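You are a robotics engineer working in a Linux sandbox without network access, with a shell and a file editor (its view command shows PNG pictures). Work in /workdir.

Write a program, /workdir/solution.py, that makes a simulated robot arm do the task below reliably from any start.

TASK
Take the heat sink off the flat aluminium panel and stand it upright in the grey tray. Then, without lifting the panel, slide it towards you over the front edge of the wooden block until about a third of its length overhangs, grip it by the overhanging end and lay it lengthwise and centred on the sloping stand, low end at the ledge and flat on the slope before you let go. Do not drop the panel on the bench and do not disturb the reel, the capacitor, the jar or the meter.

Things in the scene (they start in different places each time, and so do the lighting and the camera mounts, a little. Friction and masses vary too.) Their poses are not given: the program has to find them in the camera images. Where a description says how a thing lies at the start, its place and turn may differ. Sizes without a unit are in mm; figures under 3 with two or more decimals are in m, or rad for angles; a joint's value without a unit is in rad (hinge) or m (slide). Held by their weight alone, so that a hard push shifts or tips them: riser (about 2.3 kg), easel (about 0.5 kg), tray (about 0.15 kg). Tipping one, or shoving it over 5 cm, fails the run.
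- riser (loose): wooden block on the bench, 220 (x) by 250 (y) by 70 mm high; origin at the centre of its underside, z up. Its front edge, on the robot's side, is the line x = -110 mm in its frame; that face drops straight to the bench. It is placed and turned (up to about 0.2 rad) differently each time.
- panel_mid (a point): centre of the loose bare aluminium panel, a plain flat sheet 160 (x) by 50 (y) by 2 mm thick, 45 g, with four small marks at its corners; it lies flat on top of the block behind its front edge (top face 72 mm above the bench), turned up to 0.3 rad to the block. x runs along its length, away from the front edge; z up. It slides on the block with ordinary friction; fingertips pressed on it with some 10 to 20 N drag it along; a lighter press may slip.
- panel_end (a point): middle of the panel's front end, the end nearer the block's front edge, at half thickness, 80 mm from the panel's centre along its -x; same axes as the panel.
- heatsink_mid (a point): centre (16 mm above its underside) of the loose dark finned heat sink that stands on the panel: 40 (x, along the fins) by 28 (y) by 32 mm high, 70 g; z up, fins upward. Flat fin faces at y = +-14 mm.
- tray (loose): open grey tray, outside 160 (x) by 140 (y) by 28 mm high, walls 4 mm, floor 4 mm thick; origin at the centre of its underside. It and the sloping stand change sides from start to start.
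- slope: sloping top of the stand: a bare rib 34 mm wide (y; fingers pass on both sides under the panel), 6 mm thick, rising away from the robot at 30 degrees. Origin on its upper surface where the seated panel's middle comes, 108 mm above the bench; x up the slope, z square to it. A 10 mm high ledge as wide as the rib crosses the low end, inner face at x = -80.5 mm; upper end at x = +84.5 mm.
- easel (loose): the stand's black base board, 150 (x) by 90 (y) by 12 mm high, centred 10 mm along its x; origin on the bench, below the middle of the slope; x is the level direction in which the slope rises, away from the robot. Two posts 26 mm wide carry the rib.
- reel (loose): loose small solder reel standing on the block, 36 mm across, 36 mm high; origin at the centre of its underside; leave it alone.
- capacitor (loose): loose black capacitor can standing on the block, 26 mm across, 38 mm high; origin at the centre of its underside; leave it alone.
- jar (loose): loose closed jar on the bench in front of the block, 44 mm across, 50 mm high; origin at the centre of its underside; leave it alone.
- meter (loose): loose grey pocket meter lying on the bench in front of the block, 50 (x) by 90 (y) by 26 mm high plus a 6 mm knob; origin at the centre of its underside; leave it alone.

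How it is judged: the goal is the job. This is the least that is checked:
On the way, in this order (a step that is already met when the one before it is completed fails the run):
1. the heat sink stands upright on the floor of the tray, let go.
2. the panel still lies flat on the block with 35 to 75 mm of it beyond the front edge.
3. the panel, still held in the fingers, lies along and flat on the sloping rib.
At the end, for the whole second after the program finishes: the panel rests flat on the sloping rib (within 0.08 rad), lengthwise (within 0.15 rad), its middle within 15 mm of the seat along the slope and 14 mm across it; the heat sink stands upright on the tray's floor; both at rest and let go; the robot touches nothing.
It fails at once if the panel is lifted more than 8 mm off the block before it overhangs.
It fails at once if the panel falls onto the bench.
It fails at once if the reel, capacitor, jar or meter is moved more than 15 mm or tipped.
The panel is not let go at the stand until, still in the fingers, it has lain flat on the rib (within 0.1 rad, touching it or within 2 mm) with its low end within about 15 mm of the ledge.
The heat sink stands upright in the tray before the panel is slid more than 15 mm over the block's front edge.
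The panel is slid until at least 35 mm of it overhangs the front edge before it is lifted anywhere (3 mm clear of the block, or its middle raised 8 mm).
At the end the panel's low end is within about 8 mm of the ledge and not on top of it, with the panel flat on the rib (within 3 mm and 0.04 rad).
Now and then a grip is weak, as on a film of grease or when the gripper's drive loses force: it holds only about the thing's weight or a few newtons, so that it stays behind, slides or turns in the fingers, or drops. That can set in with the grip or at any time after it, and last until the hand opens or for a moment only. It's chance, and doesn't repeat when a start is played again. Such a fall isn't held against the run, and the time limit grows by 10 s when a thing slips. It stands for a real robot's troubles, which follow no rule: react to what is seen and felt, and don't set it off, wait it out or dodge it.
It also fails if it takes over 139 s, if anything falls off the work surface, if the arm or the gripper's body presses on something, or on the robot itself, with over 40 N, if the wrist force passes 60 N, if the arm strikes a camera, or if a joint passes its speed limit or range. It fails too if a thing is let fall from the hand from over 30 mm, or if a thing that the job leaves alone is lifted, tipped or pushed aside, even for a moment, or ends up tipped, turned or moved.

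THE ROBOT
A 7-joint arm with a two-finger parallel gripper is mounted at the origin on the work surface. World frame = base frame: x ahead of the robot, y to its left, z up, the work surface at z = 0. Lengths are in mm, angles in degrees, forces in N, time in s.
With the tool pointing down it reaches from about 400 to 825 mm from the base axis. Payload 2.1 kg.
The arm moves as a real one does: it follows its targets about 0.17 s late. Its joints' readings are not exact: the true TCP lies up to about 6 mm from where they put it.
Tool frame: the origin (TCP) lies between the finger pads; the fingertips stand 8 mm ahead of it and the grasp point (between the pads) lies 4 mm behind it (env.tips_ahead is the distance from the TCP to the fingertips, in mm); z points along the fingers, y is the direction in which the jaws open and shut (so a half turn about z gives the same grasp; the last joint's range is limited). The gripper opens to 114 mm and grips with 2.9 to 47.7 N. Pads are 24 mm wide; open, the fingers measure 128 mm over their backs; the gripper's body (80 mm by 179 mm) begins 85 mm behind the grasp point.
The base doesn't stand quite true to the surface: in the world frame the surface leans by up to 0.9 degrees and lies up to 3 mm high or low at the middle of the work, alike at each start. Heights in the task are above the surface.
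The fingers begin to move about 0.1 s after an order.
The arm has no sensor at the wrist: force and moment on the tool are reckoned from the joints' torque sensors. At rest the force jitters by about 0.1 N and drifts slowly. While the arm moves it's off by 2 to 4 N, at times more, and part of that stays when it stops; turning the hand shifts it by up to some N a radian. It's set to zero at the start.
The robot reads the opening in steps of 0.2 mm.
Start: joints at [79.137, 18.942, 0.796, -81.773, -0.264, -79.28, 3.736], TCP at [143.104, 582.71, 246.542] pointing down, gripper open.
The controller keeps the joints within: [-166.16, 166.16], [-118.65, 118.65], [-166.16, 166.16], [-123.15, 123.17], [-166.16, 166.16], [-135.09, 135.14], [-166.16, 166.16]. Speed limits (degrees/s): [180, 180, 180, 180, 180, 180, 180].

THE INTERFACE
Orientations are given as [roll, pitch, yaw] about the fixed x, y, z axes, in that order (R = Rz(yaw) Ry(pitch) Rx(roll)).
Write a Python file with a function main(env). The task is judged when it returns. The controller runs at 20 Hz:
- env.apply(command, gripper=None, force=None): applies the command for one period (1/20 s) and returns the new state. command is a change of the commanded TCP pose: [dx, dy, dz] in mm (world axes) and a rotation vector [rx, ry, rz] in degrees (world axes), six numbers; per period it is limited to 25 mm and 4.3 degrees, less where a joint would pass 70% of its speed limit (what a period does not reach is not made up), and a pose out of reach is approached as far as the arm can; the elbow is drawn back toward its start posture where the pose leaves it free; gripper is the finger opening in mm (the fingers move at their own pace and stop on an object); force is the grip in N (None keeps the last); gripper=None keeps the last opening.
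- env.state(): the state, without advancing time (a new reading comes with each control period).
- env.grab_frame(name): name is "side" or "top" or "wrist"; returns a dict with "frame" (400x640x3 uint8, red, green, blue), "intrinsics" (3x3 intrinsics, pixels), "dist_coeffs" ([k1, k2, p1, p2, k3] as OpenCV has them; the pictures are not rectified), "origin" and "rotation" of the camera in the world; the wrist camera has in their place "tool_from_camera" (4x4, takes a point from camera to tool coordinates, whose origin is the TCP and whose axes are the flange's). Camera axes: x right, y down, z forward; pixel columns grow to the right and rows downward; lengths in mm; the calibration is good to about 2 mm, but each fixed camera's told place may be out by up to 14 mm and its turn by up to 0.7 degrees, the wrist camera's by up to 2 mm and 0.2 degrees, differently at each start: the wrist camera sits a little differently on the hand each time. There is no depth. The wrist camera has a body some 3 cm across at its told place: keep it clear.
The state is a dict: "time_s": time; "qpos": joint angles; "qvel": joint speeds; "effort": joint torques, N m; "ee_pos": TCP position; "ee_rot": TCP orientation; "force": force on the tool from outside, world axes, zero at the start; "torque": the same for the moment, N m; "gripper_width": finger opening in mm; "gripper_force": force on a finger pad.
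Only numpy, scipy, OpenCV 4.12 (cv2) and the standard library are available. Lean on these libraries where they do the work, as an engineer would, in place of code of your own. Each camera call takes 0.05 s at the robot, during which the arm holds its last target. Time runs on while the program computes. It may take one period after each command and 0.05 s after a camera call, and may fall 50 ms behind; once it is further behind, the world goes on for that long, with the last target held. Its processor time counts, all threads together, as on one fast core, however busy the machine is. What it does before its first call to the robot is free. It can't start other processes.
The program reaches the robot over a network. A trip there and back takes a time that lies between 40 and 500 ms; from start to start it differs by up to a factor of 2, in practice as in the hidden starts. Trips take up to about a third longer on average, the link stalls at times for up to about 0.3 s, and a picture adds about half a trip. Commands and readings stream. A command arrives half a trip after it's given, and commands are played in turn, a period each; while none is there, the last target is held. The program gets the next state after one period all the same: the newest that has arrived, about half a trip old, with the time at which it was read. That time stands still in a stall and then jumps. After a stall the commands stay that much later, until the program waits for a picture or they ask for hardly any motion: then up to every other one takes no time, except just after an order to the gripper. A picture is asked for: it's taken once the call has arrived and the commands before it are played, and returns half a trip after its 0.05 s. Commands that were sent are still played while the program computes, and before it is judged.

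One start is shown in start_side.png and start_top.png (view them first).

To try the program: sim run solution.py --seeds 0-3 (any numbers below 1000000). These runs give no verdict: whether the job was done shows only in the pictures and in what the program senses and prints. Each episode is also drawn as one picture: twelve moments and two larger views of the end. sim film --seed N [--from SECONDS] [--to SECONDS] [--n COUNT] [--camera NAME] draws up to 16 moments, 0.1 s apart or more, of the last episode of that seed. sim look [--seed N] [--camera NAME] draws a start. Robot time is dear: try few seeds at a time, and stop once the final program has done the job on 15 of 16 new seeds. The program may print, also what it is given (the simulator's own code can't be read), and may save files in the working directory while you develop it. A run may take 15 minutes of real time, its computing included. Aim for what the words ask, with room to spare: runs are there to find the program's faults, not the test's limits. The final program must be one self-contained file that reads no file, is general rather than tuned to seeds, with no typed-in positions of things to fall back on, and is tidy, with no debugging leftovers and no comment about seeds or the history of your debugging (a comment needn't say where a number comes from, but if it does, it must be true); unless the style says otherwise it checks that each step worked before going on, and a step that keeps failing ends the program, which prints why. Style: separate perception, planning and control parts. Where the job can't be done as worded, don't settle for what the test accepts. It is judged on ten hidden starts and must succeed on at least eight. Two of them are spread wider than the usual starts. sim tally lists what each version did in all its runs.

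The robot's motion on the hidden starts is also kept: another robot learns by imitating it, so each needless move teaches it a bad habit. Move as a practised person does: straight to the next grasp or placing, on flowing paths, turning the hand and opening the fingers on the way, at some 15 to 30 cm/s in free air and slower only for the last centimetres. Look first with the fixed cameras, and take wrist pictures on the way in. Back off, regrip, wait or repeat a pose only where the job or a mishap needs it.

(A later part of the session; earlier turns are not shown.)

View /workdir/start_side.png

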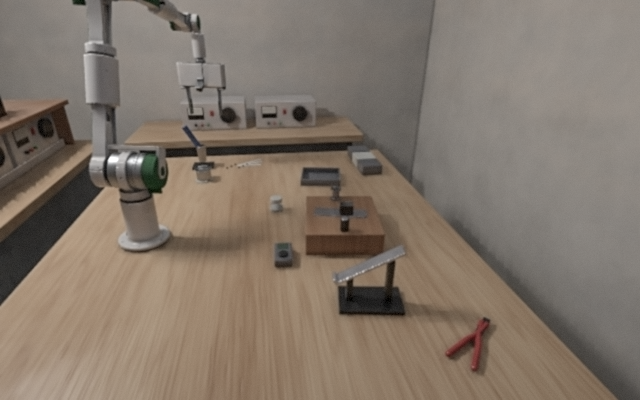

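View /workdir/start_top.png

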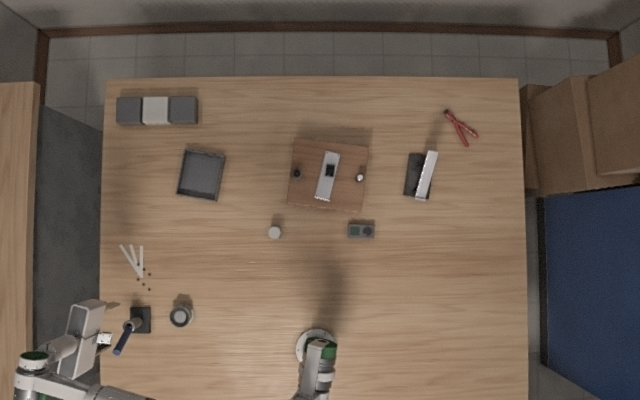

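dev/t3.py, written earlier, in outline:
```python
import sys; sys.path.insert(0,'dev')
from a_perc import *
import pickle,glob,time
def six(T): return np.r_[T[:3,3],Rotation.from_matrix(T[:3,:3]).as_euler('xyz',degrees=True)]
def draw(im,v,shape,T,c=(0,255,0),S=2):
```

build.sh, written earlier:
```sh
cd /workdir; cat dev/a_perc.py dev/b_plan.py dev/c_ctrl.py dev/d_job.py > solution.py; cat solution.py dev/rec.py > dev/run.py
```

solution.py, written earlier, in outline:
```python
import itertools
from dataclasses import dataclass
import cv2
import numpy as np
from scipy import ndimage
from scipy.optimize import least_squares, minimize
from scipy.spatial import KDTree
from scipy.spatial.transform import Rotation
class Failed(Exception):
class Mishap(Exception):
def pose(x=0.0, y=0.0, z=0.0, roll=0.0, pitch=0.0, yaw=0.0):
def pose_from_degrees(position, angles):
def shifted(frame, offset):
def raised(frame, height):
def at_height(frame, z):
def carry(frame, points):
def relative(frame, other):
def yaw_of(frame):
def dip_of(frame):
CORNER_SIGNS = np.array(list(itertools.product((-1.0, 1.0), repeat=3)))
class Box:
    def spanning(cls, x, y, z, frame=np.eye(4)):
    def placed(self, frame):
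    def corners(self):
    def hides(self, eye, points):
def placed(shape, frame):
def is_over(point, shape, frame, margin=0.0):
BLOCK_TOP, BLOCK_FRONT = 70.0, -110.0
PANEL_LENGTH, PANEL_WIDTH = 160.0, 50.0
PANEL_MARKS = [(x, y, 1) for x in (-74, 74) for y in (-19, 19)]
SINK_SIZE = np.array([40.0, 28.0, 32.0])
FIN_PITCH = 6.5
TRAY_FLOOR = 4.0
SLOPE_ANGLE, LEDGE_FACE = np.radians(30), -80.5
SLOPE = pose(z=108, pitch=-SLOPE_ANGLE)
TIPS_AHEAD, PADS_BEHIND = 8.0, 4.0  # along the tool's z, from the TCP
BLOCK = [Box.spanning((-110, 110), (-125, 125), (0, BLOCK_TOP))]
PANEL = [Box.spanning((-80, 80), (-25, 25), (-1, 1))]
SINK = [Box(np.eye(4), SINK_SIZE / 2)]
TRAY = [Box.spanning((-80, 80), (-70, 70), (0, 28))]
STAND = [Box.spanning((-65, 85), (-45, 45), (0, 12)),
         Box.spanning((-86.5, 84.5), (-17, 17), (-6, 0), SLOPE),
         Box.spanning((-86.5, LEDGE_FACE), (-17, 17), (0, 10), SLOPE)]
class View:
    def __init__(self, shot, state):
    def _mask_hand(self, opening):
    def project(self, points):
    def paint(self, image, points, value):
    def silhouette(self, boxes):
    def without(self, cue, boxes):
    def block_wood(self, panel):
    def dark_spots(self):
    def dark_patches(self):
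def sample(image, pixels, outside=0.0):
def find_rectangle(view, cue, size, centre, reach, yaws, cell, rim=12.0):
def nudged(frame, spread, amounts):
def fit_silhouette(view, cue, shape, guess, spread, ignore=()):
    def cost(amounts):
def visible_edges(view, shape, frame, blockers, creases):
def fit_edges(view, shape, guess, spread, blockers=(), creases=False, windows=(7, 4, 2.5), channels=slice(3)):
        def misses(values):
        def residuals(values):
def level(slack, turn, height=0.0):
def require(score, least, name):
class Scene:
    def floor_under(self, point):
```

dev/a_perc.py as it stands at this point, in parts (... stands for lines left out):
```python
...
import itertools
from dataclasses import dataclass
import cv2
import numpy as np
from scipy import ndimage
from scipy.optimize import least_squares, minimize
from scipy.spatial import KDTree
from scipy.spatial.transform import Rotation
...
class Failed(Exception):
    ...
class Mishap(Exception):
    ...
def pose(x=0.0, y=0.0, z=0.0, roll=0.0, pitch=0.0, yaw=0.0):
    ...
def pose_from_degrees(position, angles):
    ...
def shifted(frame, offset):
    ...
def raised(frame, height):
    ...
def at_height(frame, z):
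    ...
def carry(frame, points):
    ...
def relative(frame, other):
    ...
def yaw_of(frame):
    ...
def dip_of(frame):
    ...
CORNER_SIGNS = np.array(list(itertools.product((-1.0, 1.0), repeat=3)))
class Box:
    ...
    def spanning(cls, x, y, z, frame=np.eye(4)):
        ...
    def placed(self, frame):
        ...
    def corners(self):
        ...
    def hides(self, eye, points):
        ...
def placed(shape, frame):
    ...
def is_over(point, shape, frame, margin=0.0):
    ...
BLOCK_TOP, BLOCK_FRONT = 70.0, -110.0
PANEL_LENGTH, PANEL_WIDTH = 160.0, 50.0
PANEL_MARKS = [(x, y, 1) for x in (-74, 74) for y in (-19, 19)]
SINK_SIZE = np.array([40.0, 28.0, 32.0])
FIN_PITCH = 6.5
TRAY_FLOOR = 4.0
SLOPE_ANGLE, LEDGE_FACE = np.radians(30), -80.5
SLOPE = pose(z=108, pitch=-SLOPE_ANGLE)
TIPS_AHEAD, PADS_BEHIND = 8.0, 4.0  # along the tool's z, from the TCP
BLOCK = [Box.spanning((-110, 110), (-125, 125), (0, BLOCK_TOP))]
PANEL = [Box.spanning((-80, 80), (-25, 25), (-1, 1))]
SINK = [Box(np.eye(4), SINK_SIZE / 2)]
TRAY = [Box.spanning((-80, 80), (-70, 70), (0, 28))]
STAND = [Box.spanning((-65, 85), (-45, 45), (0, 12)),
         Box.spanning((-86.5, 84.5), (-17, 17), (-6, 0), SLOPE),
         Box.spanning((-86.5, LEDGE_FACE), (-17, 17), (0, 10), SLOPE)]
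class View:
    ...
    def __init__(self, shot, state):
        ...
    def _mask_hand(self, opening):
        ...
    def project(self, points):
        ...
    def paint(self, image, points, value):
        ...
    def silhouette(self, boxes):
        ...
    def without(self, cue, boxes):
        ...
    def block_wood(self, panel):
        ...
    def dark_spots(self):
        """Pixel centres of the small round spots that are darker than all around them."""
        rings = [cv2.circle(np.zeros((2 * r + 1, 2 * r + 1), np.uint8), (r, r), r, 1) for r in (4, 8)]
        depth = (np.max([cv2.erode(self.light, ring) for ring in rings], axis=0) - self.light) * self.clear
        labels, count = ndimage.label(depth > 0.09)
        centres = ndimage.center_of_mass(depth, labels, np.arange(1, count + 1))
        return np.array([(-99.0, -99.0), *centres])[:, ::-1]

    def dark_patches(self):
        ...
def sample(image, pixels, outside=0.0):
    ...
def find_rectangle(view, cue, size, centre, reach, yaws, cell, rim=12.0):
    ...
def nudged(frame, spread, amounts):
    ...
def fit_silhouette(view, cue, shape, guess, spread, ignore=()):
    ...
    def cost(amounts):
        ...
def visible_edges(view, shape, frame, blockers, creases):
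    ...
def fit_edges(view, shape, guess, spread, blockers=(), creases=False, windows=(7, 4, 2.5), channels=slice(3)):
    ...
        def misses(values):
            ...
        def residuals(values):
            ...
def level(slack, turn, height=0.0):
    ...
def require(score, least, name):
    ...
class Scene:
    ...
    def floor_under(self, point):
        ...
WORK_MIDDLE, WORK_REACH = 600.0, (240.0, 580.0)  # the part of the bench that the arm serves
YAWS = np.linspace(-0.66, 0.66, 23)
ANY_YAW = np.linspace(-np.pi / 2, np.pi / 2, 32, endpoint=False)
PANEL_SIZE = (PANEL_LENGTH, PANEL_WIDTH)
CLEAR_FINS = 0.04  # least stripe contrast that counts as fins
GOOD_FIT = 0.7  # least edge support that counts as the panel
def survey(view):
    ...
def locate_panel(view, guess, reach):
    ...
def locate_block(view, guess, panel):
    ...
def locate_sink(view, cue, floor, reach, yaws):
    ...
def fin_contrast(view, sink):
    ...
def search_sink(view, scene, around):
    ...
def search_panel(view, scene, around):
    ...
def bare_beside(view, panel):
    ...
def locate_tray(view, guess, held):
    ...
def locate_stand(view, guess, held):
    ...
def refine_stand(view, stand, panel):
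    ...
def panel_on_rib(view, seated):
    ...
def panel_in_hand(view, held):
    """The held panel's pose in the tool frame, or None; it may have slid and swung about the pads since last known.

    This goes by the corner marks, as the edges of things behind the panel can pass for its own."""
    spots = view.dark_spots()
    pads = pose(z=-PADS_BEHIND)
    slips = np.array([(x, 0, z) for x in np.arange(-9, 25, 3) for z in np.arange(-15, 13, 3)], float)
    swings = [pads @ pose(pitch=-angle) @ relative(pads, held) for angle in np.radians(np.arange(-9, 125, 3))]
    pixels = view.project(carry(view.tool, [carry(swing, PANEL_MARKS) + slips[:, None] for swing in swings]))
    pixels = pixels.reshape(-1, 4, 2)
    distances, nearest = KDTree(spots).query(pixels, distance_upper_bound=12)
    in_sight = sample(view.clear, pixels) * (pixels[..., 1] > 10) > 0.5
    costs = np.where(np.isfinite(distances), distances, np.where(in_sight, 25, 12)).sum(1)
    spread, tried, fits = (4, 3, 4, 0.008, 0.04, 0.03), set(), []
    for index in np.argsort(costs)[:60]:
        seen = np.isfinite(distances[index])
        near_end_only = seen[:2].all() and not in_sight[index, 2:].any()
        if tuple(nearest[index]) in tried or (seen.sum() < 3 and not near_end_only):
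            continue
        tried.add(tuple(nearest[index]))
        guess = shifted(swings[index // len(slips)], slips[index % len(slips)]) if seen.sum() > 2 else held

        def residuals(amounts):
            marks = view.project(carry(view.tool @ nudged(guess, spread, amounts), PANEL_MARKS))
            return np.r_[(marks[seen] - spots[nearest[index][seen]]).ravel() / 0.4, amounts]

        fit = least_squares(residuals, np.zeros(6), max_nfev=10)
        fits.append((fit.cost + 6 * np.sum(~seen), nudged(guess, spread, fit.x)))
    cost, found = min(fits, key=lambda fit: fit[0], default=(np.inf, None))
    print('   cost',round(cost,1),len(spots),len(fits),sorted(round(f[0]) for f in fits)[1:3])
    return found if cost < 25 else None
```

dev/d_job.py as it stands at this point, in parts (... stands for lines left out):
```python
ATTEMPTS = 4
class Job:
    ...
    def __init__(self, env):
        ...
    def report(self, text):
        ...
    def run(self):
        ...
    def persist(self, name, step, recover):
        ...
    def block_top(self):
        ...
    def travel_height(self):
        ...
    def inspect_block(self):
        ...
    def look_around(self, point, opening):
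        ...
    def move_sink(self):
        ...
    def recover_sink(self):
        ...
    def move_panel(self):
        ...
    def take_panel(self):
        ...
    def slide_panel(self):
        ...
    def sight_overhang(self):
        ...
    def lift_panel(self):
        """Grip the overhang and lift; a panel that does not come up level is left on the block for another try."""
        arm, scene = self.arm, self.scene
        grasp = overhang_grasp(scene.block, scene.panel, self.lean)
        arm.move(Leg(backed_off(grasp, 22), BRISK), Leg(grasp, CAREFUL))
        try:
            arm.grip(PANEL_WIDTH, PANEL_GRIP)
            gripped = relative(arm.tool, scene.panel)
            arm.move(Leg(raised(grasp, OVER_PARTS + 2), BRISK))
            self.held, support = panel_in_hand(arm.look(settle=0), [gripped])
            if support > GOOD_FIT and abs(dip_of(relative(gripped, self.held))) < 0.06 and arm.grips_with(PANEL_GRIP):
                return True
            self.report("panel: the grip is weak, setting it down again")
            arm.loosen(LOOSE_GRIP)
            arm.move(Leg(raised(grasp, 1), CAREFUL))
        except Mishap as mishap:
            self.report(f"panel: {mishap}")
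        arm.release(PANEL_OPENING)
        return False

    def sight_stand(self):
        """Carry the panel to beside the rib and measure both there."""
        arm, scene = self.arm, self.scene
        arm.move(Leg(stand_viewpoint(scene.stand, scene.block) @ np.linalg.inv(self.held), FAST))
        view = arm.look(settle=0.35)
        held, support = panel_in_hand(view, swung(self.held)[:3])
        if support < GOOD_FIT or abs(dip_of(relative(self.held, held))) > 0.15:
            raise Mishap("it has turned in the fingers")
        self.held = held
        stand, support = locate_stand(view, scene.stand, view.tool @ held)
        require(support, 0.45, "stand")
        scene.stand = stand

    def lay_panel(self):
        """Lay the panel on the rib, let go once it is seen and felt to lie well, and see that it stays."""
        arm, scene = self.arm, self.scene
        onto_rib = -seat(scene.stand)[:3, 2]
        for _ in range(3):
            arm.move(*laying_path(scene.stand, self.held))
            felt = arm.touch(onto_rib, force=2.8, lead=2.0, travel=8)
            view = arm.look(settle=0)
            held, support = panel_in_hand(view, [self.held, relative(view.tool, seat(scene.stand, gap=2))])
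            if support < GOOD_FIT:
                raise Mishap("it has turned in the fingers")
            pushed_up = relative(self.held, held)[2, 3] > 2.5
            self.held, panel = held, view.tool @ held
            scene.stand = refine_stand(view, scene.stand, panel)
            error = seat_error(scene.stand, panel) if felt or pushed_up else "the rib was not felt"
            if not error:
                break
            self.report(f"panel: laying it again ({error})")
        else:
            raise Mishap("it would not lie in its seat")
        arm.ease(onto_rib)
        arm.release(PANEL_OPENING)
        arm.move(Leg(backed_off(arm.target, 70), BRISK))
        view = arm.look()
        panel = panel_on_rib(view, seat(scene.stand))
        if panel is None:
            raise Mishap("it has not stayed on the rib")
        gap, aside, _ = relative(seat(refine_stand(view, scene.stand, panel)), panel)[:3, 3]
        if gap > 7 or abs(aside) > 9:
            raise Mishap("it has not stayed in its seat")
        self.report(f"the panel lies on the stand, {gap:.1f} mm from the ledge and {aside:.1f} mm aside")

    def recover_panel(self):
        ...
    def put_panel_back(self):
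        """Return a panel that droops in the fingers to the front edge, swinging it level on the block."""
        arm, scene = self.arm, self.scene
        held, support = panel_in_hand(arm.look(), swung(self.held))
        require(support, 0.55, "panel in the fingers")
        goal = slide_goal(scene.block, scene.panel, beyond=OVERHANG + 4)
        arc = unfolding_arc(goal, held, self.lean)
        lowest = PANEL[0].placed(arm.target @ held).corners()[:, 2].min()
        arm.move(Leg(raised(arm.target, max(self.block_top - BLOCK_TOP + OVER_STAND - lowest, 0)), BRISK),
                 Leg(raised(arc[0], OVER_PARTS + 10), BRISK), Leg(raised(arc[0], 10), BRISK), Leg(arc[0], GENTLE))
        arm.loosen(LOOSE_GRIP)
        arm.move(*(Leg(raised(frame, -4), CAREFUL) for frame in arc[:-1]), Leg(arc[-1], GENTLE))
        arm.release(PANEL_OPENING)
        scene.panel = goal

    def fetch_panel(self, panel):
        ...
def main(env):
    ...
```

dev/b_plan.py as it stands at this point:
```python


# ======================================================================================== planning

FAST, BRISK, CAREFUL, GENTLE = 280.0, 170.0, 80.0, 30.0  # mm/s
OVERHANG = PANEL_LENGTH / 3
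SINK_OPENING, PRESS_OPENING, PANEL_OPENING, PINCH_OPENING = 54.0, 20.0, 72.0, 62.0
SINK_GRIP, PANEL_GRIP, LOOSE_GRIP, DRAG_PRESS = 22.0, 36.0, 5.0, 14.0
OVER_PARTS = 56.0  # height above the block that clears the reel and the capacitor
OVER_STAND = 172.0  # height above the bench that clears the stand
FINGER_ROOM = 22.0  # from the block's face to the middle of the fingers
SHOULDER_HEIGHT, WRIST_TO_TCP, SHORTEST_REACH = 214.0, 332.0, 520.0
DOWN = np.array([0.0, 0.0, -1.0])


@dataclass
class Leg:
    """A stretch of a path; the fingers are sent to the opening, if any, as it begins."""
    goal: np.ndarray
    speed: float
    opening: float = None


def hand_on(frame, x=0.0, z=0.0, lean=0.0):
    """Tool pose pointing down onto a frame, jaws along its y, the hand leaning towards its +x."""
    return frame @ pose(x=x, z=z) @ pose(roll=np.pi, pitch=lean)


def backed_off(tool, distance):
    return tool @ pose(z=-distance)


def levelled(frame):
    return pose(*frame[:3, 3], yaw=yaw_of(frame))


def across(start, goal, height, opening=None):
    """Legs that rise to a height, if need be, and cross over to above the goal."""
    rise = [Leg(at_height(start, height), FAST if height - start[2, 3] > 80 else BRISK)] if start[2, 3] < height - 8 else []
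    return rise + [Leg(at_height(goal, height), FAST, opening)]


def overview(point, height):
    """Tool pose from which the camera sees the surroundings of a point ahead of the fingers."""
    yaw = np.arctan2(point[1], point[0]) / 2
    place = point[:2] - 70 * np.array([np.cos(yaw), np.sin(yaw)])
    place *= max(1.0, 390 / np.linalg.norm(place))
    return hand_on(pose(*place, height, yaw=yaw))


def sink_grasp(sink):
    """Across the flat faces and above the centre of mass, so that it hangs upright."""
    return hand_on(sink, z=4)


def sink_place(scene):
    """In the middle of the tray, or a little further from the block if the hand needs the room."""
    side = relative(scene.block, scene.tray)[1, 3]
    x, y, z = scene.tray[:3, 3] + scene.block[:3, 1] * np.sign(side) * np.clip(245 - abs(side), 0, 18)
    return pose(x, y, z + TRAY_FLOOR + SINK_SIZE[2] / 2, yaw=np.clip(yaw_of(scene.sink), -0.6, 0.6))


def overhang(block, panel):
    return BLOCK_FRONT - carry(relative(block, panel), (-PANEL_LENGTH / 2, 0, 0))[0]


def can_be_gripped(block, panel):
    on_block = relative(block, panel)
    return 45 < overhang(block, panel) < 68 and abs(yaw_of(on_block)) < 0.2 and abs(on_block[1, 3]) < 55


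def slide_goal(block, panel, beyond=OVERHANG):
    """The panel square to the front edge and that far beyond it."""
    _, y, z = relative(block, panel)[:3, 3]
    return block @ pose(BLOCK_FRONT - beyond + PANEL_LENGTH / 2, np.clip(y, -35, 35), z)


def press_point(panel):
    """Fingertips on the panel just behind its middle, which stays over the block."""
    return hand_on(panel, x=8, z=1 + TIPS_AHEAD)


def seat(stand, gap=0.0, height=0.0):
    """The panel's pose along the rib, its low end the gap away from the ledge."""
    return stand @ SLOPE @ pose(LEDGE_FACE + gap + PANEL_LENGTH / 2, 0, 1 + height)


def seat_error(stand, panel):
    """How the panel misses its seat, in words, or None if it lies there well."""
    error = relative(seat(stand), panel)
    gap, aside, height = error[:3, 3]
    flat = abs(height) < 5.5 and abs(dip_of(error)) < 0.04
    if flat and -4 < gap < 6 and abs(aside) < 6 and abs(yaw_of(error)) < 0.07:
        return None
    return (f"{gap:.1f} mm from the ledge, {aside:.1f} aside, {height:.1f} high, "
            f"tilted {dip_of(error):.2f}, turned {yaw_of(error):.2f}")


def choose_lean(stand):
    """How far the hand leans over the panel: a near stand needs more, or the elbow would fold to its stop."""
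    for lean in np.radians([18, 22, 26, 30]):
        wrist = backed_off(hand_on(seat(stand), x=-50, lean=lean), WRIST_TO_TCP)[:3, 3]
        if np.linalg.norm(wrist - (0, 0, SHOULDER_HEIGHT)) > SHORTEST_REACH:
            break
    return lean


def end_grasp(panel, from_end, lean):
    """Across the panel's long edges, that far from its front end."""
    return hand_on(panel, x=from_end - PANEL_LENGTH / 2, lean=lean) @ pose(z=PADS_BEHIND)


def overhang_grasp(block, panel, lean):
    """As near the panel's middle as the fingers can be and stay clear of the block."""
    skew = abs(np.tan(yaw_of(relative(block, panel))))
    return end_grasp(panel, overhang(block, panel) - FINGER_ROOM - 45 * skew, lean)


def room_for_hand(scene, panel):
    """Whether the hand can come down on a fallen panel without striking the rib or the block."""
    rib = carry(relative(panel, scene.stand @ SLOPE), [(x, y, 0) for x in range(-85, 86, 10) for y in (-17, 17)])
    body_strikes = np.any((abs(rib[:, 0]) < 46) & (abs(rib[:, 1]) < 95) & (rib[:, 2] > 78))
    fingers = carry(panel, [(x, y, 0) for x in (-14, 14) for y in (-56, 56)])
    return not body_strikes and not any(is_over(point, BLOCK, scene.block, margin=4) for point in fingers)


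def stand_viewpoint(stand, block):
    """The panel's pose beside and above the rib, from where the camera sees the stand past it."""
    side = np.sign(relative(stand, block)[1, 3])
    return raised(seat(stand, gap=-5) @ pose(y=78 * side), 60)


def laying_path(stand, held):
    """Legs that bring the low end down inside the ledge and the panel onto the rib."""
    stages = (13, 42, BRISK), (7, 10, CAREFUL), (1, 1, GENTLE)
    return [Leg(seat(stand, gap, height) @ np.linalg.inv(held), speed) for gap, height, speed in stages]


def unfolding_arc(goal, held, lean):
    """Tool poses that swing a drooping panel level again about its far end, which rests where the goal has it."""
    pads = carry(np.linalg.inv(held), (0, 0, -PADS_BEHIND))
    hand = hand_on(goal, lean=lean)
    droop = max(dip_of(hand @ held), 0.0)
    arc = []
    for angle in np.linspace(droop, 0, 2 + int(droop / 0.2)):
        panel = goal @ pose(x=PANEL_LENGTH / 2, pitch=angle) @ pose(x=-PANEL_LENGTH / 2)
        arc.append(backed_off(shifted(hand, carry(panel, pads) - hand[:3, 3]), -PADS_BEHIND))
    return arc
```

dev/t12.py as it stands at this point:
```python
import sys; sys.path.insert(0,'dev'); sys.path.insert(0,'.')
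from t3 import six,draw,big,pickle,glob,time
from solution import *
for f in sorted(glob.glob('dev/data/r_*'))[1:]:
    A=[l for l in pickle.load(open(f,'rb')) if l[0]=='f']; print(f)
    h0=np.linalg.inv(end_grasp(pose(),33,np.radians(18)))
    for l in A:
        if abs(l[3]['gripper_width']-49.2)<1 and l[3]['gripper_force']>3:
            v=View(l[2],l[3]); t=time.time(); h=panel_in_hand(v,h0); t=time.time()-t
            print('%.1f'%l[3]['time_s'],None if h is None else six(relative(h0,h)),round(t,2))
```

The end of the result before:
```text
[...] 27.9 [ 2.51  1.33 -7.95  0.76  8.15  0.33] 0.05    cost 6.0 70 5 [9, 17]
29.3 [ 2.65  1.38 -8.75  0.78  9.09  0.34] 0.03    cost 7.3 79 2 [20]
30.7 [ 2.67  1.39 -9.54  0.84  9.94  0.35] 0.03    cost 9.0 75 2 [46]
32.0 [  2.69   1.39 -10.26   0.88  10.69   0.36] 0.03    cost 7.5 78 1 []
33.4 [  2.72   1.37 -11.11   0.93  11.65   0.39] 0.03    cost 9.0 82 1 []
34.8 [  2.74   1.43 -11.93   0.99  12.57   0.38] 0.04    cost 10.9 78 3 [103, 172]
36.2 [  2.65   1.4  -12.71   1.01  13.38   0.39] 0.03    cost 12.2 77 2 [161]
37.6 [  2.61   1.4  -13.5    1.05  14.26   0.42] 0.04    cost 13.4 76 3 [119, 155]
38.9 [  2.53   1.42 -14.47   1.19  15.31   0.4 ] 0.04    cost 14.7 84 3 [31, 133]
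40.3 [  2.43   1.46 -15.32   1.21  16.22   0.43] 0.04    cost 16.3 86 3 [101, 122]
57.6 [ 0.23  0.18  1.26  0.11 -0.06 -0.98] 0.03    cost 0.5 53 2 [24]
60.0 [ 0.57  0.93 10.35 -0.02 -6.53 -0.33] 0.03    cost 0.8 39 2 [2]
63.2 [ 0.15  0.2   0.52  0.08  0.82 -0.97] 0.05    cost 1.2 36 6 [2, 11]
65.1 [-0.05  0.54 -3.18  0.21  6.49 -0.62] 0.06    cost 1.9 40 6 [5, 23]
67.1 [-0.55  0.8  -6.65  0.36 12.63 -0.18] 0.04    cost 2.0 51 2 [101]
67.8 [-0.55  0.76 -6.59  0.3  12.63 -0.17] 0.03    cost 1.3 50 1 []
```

```bash
cd /workdir; cat > dev/t13.py <<'E'
import sys; sys.path.insert(0,'dev'); sys.path.insert(0,'.')
from t3 import six,draw,big,pickle,glob,time
from solution import *
ims=[]
for n,t in ((1799220955283,27.1),(1799222184465,60),(1799221458380,21.8),(1799221946112,45.5),(1799222083183,55.6),(1799220923792,24.5)):
    l=min([l for l in pickle.load(open(f'dev/data/r_{n}.pkl','rb')) if l[0]=='f'],key=lambda l:abs(l[3]['time_s']-t)); v=View(l[2],l[3])
    rings = [cv2.circle(np.zeros((2 * r + 1, 2 * r + 1), np.uint8), (r, r), r, 1) for r in (4, 8)]
    depth = (np.max([cv2.erode(v.light, ring) for ring in rings], axis=0) - v.light) * v.clear
    im=cv2.resize(l[2]['frame'][...,::-1],None,fx=6,fy=6,interpolation=cv2.INTER_CUBIC)
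    for p in v.dark_spots()[1:]:
        q=np.int32(p+.5); c=tuple(np.int32((p+.5)*6)); cv2.circle(im,c,2,(0,255,0),-1); cv2.putText(im,'%.2f'%depth[q[1]-2:q[1]+3,q[0]-2:q[0]+3].max(),(c[0]+5,c[1]-8),0,.6,(0,255,255),1)
    ims.append(im[1500:1900,1520:2160])
cv2.imwrite('dev/m.png',np.vstack([np.hstack(ims[:3]),np.hstack(ims[3:])]))
E
python3 dev/t13.py
```

View /workdir/dev/m.png

```text
Traceback (most recent call last):
  File "/workdir/dev/t13.py", line 11, in <module>
    q=np.int32(p+.5); c=tuple(np.int32((p+.5)*6)); cv2.circle(im,c,2,(0,255,0),-1); cv2.putText(im,'%.2f'%depth[q[1]-2:q[1]+3,q[0]-2:q[0]+3].max(),(c[0]+5,c[1]-8),0,.6,(0,255,255),1)
                                                                                                          ~~~~~~~~~~~~~~~~~~~~~~~~~~~~~~~~~~~~~~^^
ValueError: zero-size array to reduction operation maximum which has no identity
```

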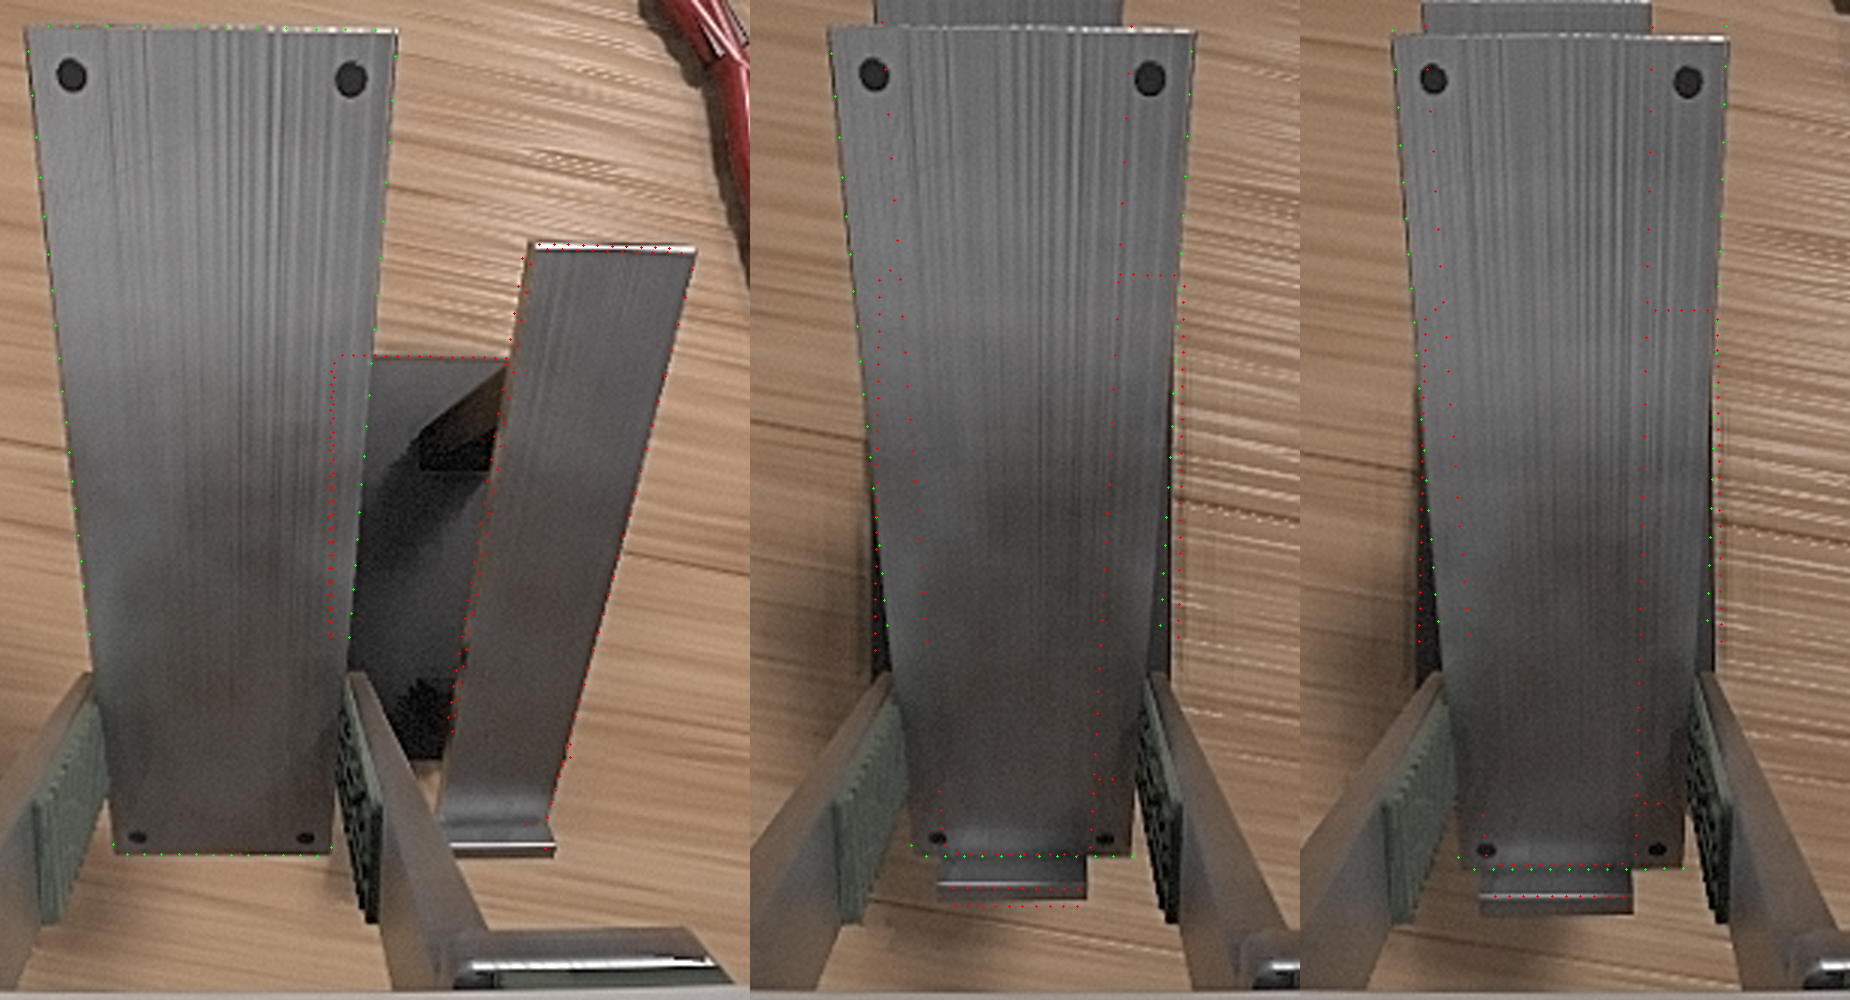

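```bash
cd /workdir; sed -i 's/depth\[q\[1\]-2:q\[1\]+3,q\[0\]-2:q\[0\]+3\].max()/depth[q[1],q[0]]/' dev/t13.py; python3 dev/t13.py
```

View /workdir/dev/m.png

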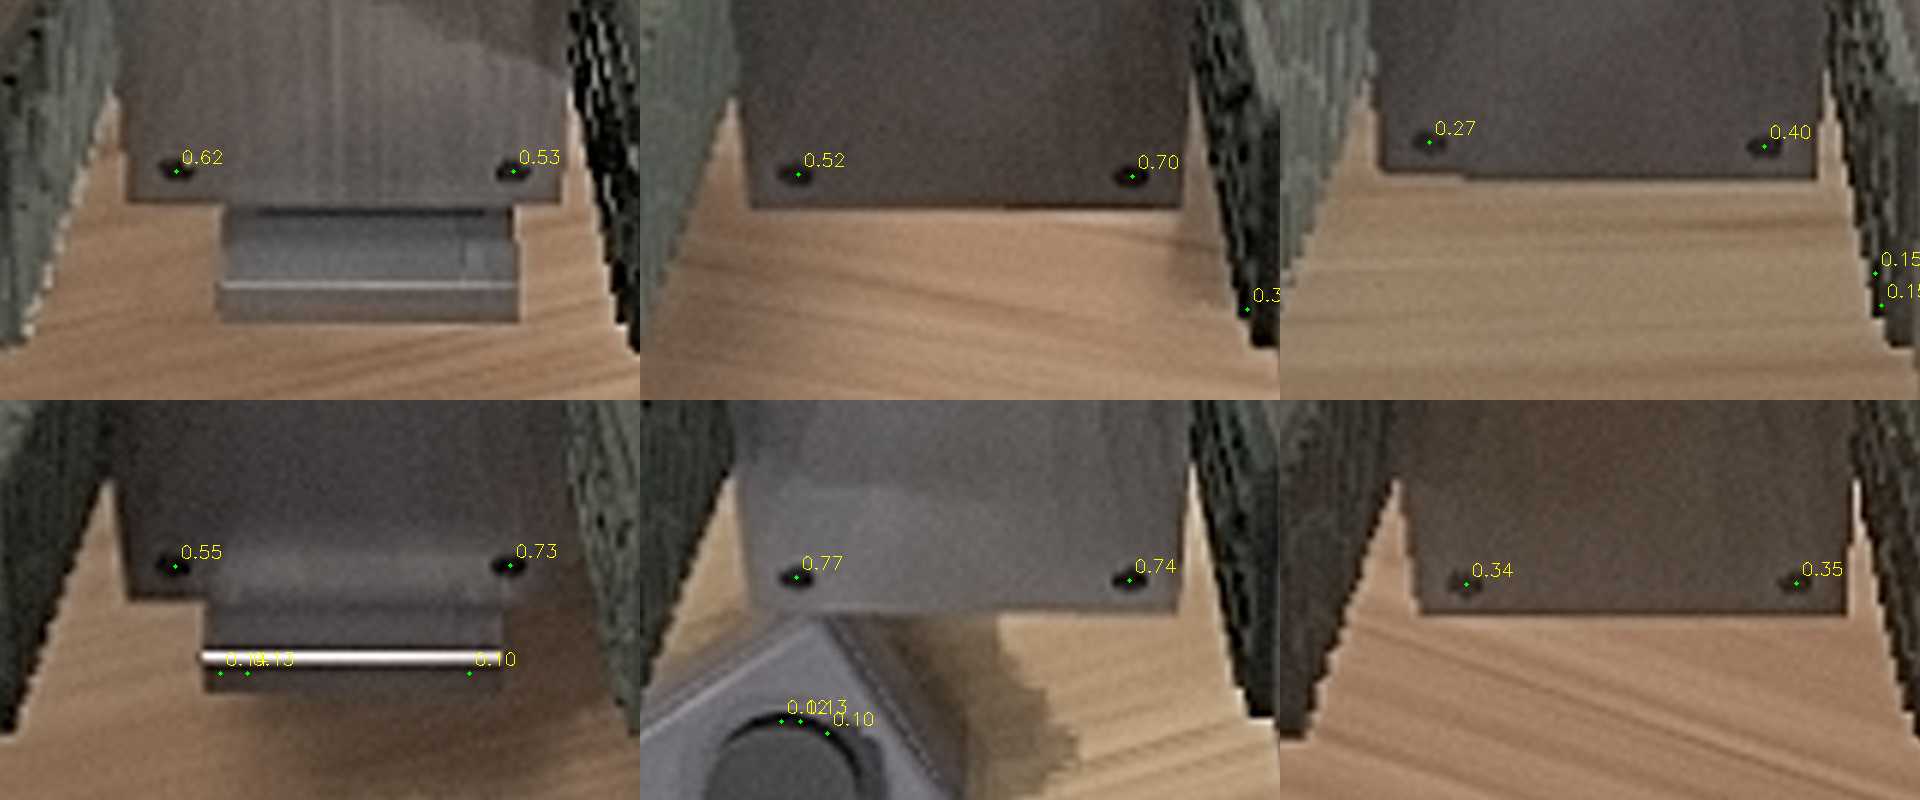

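```bash
cd /workdir; python3 - <<'E'
s=open('dev/a_perc.py').read()
s=s.replace('''        centres = ndimage.center_of_mass(depth, labels, np.arange(1, count + 1))
        return np.array([(-99.0, -99.0), *centres])[:, ::-1]''','''        index = np.arange(1, count + 1)
        distinct = index[ndimage.sum_labels(depth, labels, index) > 1.0]
        return np.reshape(ndimage.center_of_mass(depth, labels, distinct), (-1, 2))[:, ::-1]''')
s=s.replace("(4, 3, 4, 0.008, 0.04, 0.03)","(4, 3, 4, 0.02, 0.04, 0.03)")
s=s.replace('''        fits.append((fit.cost + 6 * np.sum(~seen), nudged(guess, spread, fit.x)))
''','''        found = nudged(guess, spread, fit.x)
        change = min(np.linalg.norm(found[:3, 3] - held[:3, 3]) / 2, 5)
        fits.append((fit.cost + 6 * np.sum(~seen) + change, found))
''').replace("cost < 25","cost < 30")
s=s.replace("    spots = view.dark_spots()\n","    spots = view.dark_spots()\n    if len(spots) < 2:\n        return None\n")
open('dev/a_perc.py','w').write(s)
E
sh dev/build.sh; python3 dev/t12.py | awk '/cost/{c=$0;next}{print $0,c;c=""}' | cut -c1-120 | grep -v ^dev | awk 'NR<52 || NR>62'
```

```text
22.8 [-4.11 -1.36 -0.56  0.13  0.28 -0.62] 0.02    cost 6.9 5 1 []
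24.8 [-4.21 -1.38 -0.56  0.01  0.35 -0.64] 0.02    cost 6.9 6 1 []
27.5 [-4.22 -1.4  -0.76  0.33  0.62 -0.6 ] 0.03    cost 6.7 6 1 []
22.9 [-1.81 -0.65 -0.09 -0.13  0.2  -1.24] 0.03    cost 6.5 9 2 [13]
24.8 [-1.94 -0.6   0.08  0.1   0.14 -1.32] 0.03    cost 6.8 5 2 [13]
27.7 [-1.93 -0.6  -0.14  0.01  0.69 -1.28] 0.03    cost 6.0 5 2 [13]
22.1 [-2.05 -0.86  0.44 -0.03  0.04  0.54] 0.02    cost 1.3 4 1 []
24.5 [-2.23 -0.86  0.5  -0.04 -0.13  0.5 ] 0.02    cost 1.8 7 1 []
27.0 [-2.22 -0.85  0.78  0.11 -0.32  0.45] 0.02    cost 1.8 4 1 []
22.2 [-0.51 -1.31 -0.12  0.21  0.36 -0.47] 0.03    cost 1.8 7 2 [12]
24.2 [-0.68 -1.33 -0.05  0.16  0.31 -0.45] 0.03    cost 2.0 6 2 [13]
26.8 [-0.67 -1.34 -0.25  0.46  0.59 -0.45] 0.02    cost 2.2 4 1 []
21.2 [-2.07 -0.14 -0.03  0.22  0.23 -0.47] 0.02    cost 1.2 10 1 []
23.6 [-2.19 -0.13 -0.05  0.09  0.2  -0.44] 0.02    cost 1.2 10 1 []
26.1 [-2.2  -0.1   0.1   0.29  0.02 -0.49] 0.02    cost 1.4 6 1 []
20.6 [ 0.36  0.35  0.59  0.31  0.13 -0.7 ] 0.02    cost 0.8 4 2 [13]
22.7 [ 0.23  0.36  0.4   0.35  0.26 -0.69] 0.02    cost 0.7 8 1 []
25.6 [ 0.21  0.35  0.57  0.3   0.11 -0.68] 0.02    cost 0.6 7 2 [13]
22.4 [ 0.79 -1.33  0.63 -0.15  0.1  -0.4 ] 0.02    cost 1.1 5 2 [13]
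24.4 [ 0.75 -1.31  0.52 -0.13  0.24 -0.36] 0.02    cost 1.0 6 2 [13]
27.1 [ 0.72 -1.36  0.1   0.25  0.81 -0.36] 0.02    cost 1.8 6 2 [13]
22.8 [ 3.48  0.17 -1.04  0.2   0.09  0.35] 0.03    cost 1.9 6 3 [14, 15]
24.7 [ 3.33  0.12 -1.01 -0.42 -0.06  0.35] 0.03    cost 2.6 5 3 [13, 16]
27.6 [ 3.34  0.14 -1.04  0.32  0.16  0.34] 0.03    cost 1.9 4 3 [14, 14]
19.8 [ 1.9  -1.3  -0.67  0.03  0.11  0.2 ] 0.02    cost 2.4 5 1 []
22.3 [ 1.75 -1.26 -0.83  0.05  0.24  0.24] 0.02    cost 2.5 4 1 []
26.2 [ 1.77 -1.27 -0.5   0.06 -0.03  0.23] 0.02    cost 2.4 4 1 []
21.4 [ 3.49 -0.47 -0.37  0.26  0.09  0.29] 0.03    cost 1.9 6 2 [14]
23.6 [ 3.31 -0.47 -0.31  0.23 -0.03  0.3 ] 0.03    cost 2.0 5 2 [16]
26.5 [ 3.33 -0.5  -0.55  0.26  0.36  0.31] 0.03    cost 1.9 4 2 [15]
19.9 [ 3.87  0.15 -0.59  0.05  0.46 -1.61] 0.03    cost 7.0 6 3 [13, 14]
21.8 [ 3.79  0.11 -0.61  0.31  0.46 -1.62] 0.03    cost 7.0 4 3 [14, 22]
24.8 [ 3.76  0.1  -1.44  0.18  1.46 -1.6 ] 0.03    cost 5.6 4 3 [14, 21]
21.6 [ 2.56 -0.13 -0.03  0.11 -0.21 -0.19] 0.02    cost 1.5 5 2 [13]
23.3 [ 2.45 -0.12 -0.08  0.18 -0.11 -0.22] 0.02    cost 1.3 5 2 [13]
25.5 [ 2.45 -0.11  0.09  0.17 -0.2  -0.23] 0.03    cost 1.4 5 2 [13]
22.2 [ 2.97 -0.05 -1.31 -0.01  0.06  0.02] 0.03    cost 1.7 7 3 [14, 14]
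24.4 [ 2.84 -0.12 -1.39  0.08  0.24  0.06] 0.03    cost 1.7 4 2 [15]
26.8 [ 2.86 -0.14 -1.47  0.17  0.41  0.07] 0.03    cost 1.7 4 2 [14]
26.4 [ 5.05 -0.04 -0.91  0.3   0.23  0.36] 0.04    cost 3.8 6 3 [15, 17]
21.7 [ 4.05 -0.2  -0.21  0.15  0.03  0.29] 0.04    cost 2.3 7 3 [14, 21]
24.2 [ 1.34 -0.5   0.71  0.21 -0.05  0.19] 0.03    cost 1.0 4 2 [13]
26.9 [ 1.19 -0.51  0.78  0.22 -0.02  0.19] 0.03    cost 1.0 6 2 [46]
30.3 [ 1.16 -0.5   1.9   0.15 -1.31  0.21] 0.02    cost 1.4 4 2 [13]
20.1 None 0.02    cost inf 5 0 []
21.8 [ 4.06 -0.2  -0.33  0.04  0.12  0.33] 0.03    cost 2.3 6 3 [14, 21]
39.7 [ 1.75 -0.38  0.36  0.13  0.15  0.07] 0.02    cost 2.4 6 1 []
42.6 [ 1.6  -0.41  0.5  -0.19 -0.09  0.1 ] 0.02    cost 2.4 5 1 []
45.5 [ 1.57 -0.46 -0.87  0.12  1.6   0.13] 0.03    cost 3.8 8 3 [22, 50]
27.4 [ 4.36 -1.4  -1.57  0.1   0.44 -0.93] 0.04    cost 6.8 6 4 [9, 13]
22.8 [ 2.83  0.95 -0.28  0.27 -0.02 -0.32] 0.03    cost 1.7 11 3 [14, 15]
39.7 [ 5.34  1.3  -8.21  0.46  9.66  0.16] 0.02    cost 5.3 11 1 []
40.8 [ 5.41  1.33 -9.41  0.57 11.07  0.16] 0.02    cost 5.5 9 1 []
41.9 [  5.37   1.33 -10.43   0.59  12.14   0.14] 0.02    cost 5.6 8 1 []
44.0 [  5.24   1.34 -10.28   0.36  12.23   0.16] 0.02    cost 5.3 4 1 []
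44.9 [  5.26   1.36 -10.32   0.29  12.27   0.17] 0.02    cost 5.2 4 1 []
53.6 [-1.01  0.66  0.37  0.3   0.2  -0.73] 0.03    cost 1.9 8 1 []
55.6 [-1.12  0.71  0.44  0.08  0.11 -0.75] 0.02    cost 2.0 6 1 []
59.4 [-1.09  0.69  0.72  0.35 -0.04 -0.74] 0.03    cost 2.2 4 2 [13]
21.5 [ 1.9   0.88 -0.15  0.24  0.12 -0.15] 0.03    cost 2.3 10 2 [13]
23.8 [ 1.96  1.13 -6.93  1.81  6.87  0.12] 0.02    cost 5.8 13 1 []
25.1 [ 2.25  1.2  -7.23  1.83  7.27  0.26] 0.03    cost 6.2 11 1 []
26.5 [ 2.39  1.28 -7.57  1.91  7.64  0.32] 0.02    cost 6.6 13 1 []
27.9 [ 2.52  1.31 -8.    2.04  8.2   0.32] 0.02    cost 7.4 14 1 []
29.3 [ 2.66  1.36 -8.8   2.13  9.15  0.33] 0.02    cost 8.8 14 1 []
30.7 [ 2.69  1.37 -9.6   2.3  10.    0.35] 0.03    cost 10.4 10 1 []
32.0 [  2.71   1.37 -10.31   2.37  10.75   0.35] 0.03    cost 8.7 12 1 []
33.4 [  2.74   1.35 -11.16   2.51  11.71   0.38] 0.02    cost 9.7 13 1 []
34.8 [  2.76   1.4  -11.98   2.69  12.64   0.38] 0.02    cost 11.0 12 1 []
36.2 [  2.67   1.37 -12.76   2.74  13.45   0.39] 0.03    cost 12.1 12 1 []
37.6 [  2.63   1.37 -13.55   2.86  14.33   0.42] 0.02    cost 13.0 13 1 []
38.9 [  2.55   1.39 -14.53   3.23  15.39   0.41] 0.02    cost 12.7 11 1 []
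40.3 [  2.46   1.42 -15.37   3.32  16.31   0.43] 0.03    cost 14.1 11 1 []
57.6 [ 0.23  0.18  1.25  0.3  -0.05 -0.98] 0.03    cost 1.0 8 2 [13]
60.0 [ 0.1   0.16  1.09  0.34  0.08 -0.95] 0.03    cost 2.2 5 2 [13]
63.2 [ 0.15  0.2   0.51  0.29  0.83 -0.97] 0.03    cost 1.4 6 2 [24]
65.1 [-0.05  0.54 -3.2   0.73  6.51 -0.62] 0.03    cost 3.0 5 1 []
67.1 [-0.55  0.79 -6.68  1.05 12.66 -0.18] 0.02    cost 4.5 5 1 []
67.8 [-0.55  0.75 -6.62  0.86 12.66 -0.17] 0.03    cost 4.1 6 1 []
```

```bash
cd /workdir; python3 - <<'E'
s=open('dev/a_perc.py').read()
import re
s=re.sub(r"    print\('   cost'.*\n","",s)
s=s.replace('''        near_end_only = seen[:2].all() and not in_sight[index, 2:].any()
        if tuple(nearest[index]) in tried or (seen.sum() < 3 and not near_end_only):
''','''        if tuple(nearest[index]) in tried or seen.sum() < 2:
''').replace("fits.append((fit.cost + 6 * np.sum(~seen) + change, found))","missing = np.where(in_sight[index], 10, 6)[~seen].sum()\n        fits.append((fit.cost + missing + change, found))")
open('dev/a_perc.py','w').write(s)
s=open('dev/d_job.py').read()
s=s.replace('''            self.held, support = panel_in_hand(arm.look(settle=0), [gripped])
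            if support > GOOD_FIT and abs(dip_of(relative(gripped, self.held))) < 0.06 and arm.grips_with(PANEL_GRIP):
''','''            self.held = panel_in_hand(arm.look(settle=0), gripped)
            if stayed_put(gripped, self.held, 0.06) and arm.grips_with(PANEL_GRIP):
''')
s=s.replace('''        held, support = panel_in_hand(view, swung(self.held)[:3])
        if support < GOOD_FIT or abs(dip_of(relative(self.held, held))) > 0.15:
''','''        held = panel_in_hand(view, self.held)
        if not stayed_put(self.held, held, 0.15):
''')
s=s.replace('''            held, support = panel_in_hand(view, [self.held, relative(view.tool, seat(scene.stand, gap=2))])
            if support < GOOD_FIT:
''','''            held = panel_in_hand(view, self.held)
            if not stayed_put(self.held, held, 0.25):
''')
s=s.replace('''        held, support = panel_in_hand(arm.look(), swung(self.held))
        require(support, 0.55, "panel in the fingers")
        goal = slide_goal(scene.block, scene.panel, beyond=OVERHANG + 4)''','''        held = panel_in_hand(arm.look(), self.held)
        if held is None:
            raise Failed("cannot make out how the panel hangs in the fingers")
        goal = slide_goal(scene.block, scene.panel)''')
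open('dev/d_job.py','w').write(s)
s=open('dev/b_plan.py').read()
s=s.replace("def slide_goal(block, panel, beyond=OVERHANG):\n    \"\"\"The panel square to the front edge and that far beyond it.","def slide_goal(block, panel):\n    \"\"\"The panel square to the front edge with a third of it beyond.").replace("BLOCK_FRONT - beyond +","BLOCK_FRONT - OVERHANG +")
s=s.replace("def room_for_hand",'''def stayed_put(before, now, swing):
    """Whether the panel is seen in the fingers and has swung by less than that."""
    return now is not None and abs(dip_of(relative(before, now))) < swing


def room_for_hand''')
s=s.replace('''    return not body_strikes and not any(is_over(point, BLOCK, scene.block, margin=4) for point in fingers)''','''    fingers_strike = any(is_over(point, BLOCK, scene.block, margin=4) for point in fingers)
    return np.linalg.norm(panel[:2, 3]) > NEAREST_REACH and not body_strikes and not fingers_strike''').replace("can come down on a fallen panel without","can reach down to a fallen panel without").replace("max(1.0, 390 /","max(1.0, NEAREST_REACH /").replace("SHOULDER_HEIGHT, WRIST_TO_TCP, SHORTEST_REACH = 214.0, 332.0, 520.0","NEAREST_REACH = 400.0  # from the base axis, tool pointing down\nSHOULDER_HEIGHT, WRIST_TO_TCP, FOLDED_ARM = 214.0, 332.0, 520.0").replace("SHORTEST_REACH","FOLDED_ARM")
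open('dev/b_plan.py','w').write(s)
E
sh dev/build.sh; cat > dev/t14.py <<'E'
import sys; sys.path.insert(0,'dev'); sys.path.insert(0,'.')
from t3 import six,draw,big,pickle,glob,time
from solution import *
for f in sorted(glob.glob('dev/data/r_*'))[1:]:
    A=[l for l in pickle.load(open(f,'rb')) if l[0]=='f']
    c=[l for l in A if abs(l[3]['gripper_width']-49.2)<1 and l[3]['ee_rot'][1]<0.5 and l[3]['ee_pos'][2]>115 and abs(l[3]['ee_pos'][1])>150]
    sc=survey(View(*A[0][2:])); v=View(*A[1][2:]); p,s=locate_panel(v,sc.panel,40); b,s2=locate_block(v,shifted(sc.block,p[:3,3]-sc.panel[:3,3]),p); off=np.r_[b[:2,3]-sc.block[:2,3],p[2,3]-71]
    k,s3=locate_sink(v,v.dark_patches(),p[:3,3]+(0,0,1),(65,45),ANY_YAW)
    o=f'{s:.2f} {s2:.2f} {s3:.2f} {fin_contrast(v,k):.2f} off {off.round(0)} blockshift {(off-(p[:3,3]-sc.panel[:3,3])).round(0)}'
    if c:
        v=View(*c[0][2:]); h=panel_in_hand(v,np.linalg.inv(end_grasp(pose(),31,np.radians(18)))); g=shifted(sc.stand,off); st,s=locate_stand(v,g,v.tool@h)
        alt=[locate_stand(v,g@pose(x,y,0,yaw=a),v.tool@h)[0] for x,y,a in ((15,10,.08),(-15,-10,-.08),(-15,10,.08),(15,-10,-.08))]
        o+=f' stand y {st[1,3]:.0f} err {six(relative(g,st))[[0,1,2,5]].round(0)} {s:.2f} alt {max(np.linalg.norm(a[:3,3]-st[:3,3]) for a in alt):.1f}'
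    print(o)
E
python3 dev/t14.py
```

```text
1.00 0.86 0.65 0.24 off [ 5. -2. -3.] blockshift [2. 2. 0.] stand y 317 err [ 1. -4.  1. -3.] 0.81 alt 0.0
1.00 0.92 0.66 0.12 off [-7.  4. -1.] blockshift [-5. -2.  0.] stand y 369 err [ 8. -3.  1. -1.] 0.76 alt 0.1
1.00 0.80 0.63 0.09 off [-16. -10.  -2.] blockshift [-4.  1.  0.] stand y 439 err [ 2. -4.  2. -5.] 0.87 alt 0.0
1.00 0.93 0.74 0.17 off [ 1.  2. -1.] blockshift [-3.  0.  0.] stand y 408 err [13. -2.  1. -2.] 0.79 alt 0.0
1.00 0.86 0.75 0.12 off [-3.  0. -1.] blockshift [-5.  0.  0.] stand y -289 err [-1. -0. -3.  1.] 0.79 alt 0.0
1.00 0.78 0.73 0.11 off [ 0. -5. -4.] blockshift [-3.  1.  0.] stand y -344 err [ 1. -0. -2.  2.] 0.78 alt 0.0
1.00 0.75 0.75 0.12 off [13. -4. -4.] blockshift [-0.  0.  0.] stand y 420 err [ 7. -2.  2. -4.] 0.79 alt 0.0
1.00 0.89 0.70 0.31 off [  0. -10.  -2.] blockshift [2. 1. 0.] stand y -273 err [-2. -4. -3.  1.] 0.73 alt 0.0
1.00 0.78 0.60 0.15 off [-17. -14.  -1.] blockshift [-3.  0.  0.] stand y -407 err [-1. -2. -2.  2.] 0.76 alt 0.0
1.00 0.88 0.58 0.08 off [  1. -16.  -2.] blockshift [-1. -1.  0.] stand y 390 err [ 9. -6.  1. -3.] 0.86 alt 0.0
1.00 0.93 0.62 0.09 off [-4. -5. -2.] blockshift [-5.  1.  0.] stand y 340 err [ 9. -5.  4. -1.] 0.80 alt 0.1
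1.00 0.84 0.63 0.07 off [ 6. 10. -1.] blockshift [-2.  3.  0.] stand y -289 err [ 1. -1. -5. -1.] 0.76 alt 0.0
0.99 0.82 0.69 0.15 off [ 14. -14.  -1.] blockshift [-4.  1.  0.] stand y 370 err [ 8. -5.  1. -1.] 0.83 alt 0.0
1.00 0.81 0.65 0.12 off [ 2. 10. -2.] blockshift [2. 2. 0.]
1.00 0.94 0.67 0.20 off [-18. -16.  -4.] blockshift [-5. -1.  0.]
1.00 0.91 0.64 0.22 off [ 4.  2. -4.] blockshift [2. 0. 0.] stand y 376 err [-2. -6.  3. -2.] 0.81 alt 0.2
1.00 0.95 0.66 0.20 off [-18. -16.  -4.] blockshift [-5. -1.  0.]
1.00 0.93 0.67 0.20 off [-18. -16.  -4.] blockshift [-5. -1.  0.] stand y 413 err [  8. -10.   5.  -3.] 0.83 alt 0.1
1.00 0.95 0.74 0.15 off [-7.  8. -0.] blockshift [-5.  1.  0.]
1.00 0.87 0.70 0.26 off [ 14. -18.  -3.] blockshift [-0.  2.  0.] stand y -360 err [-6. -7. -1.  1.] 0.79 alt 0.0
1.00 0.92 0.66 0.22 off [16. -3. -3.] blockshift [ 2. -4.  0.] stand y -432 err [-15.  -0.  -2.   0.] 0.73 alt 0.0
```

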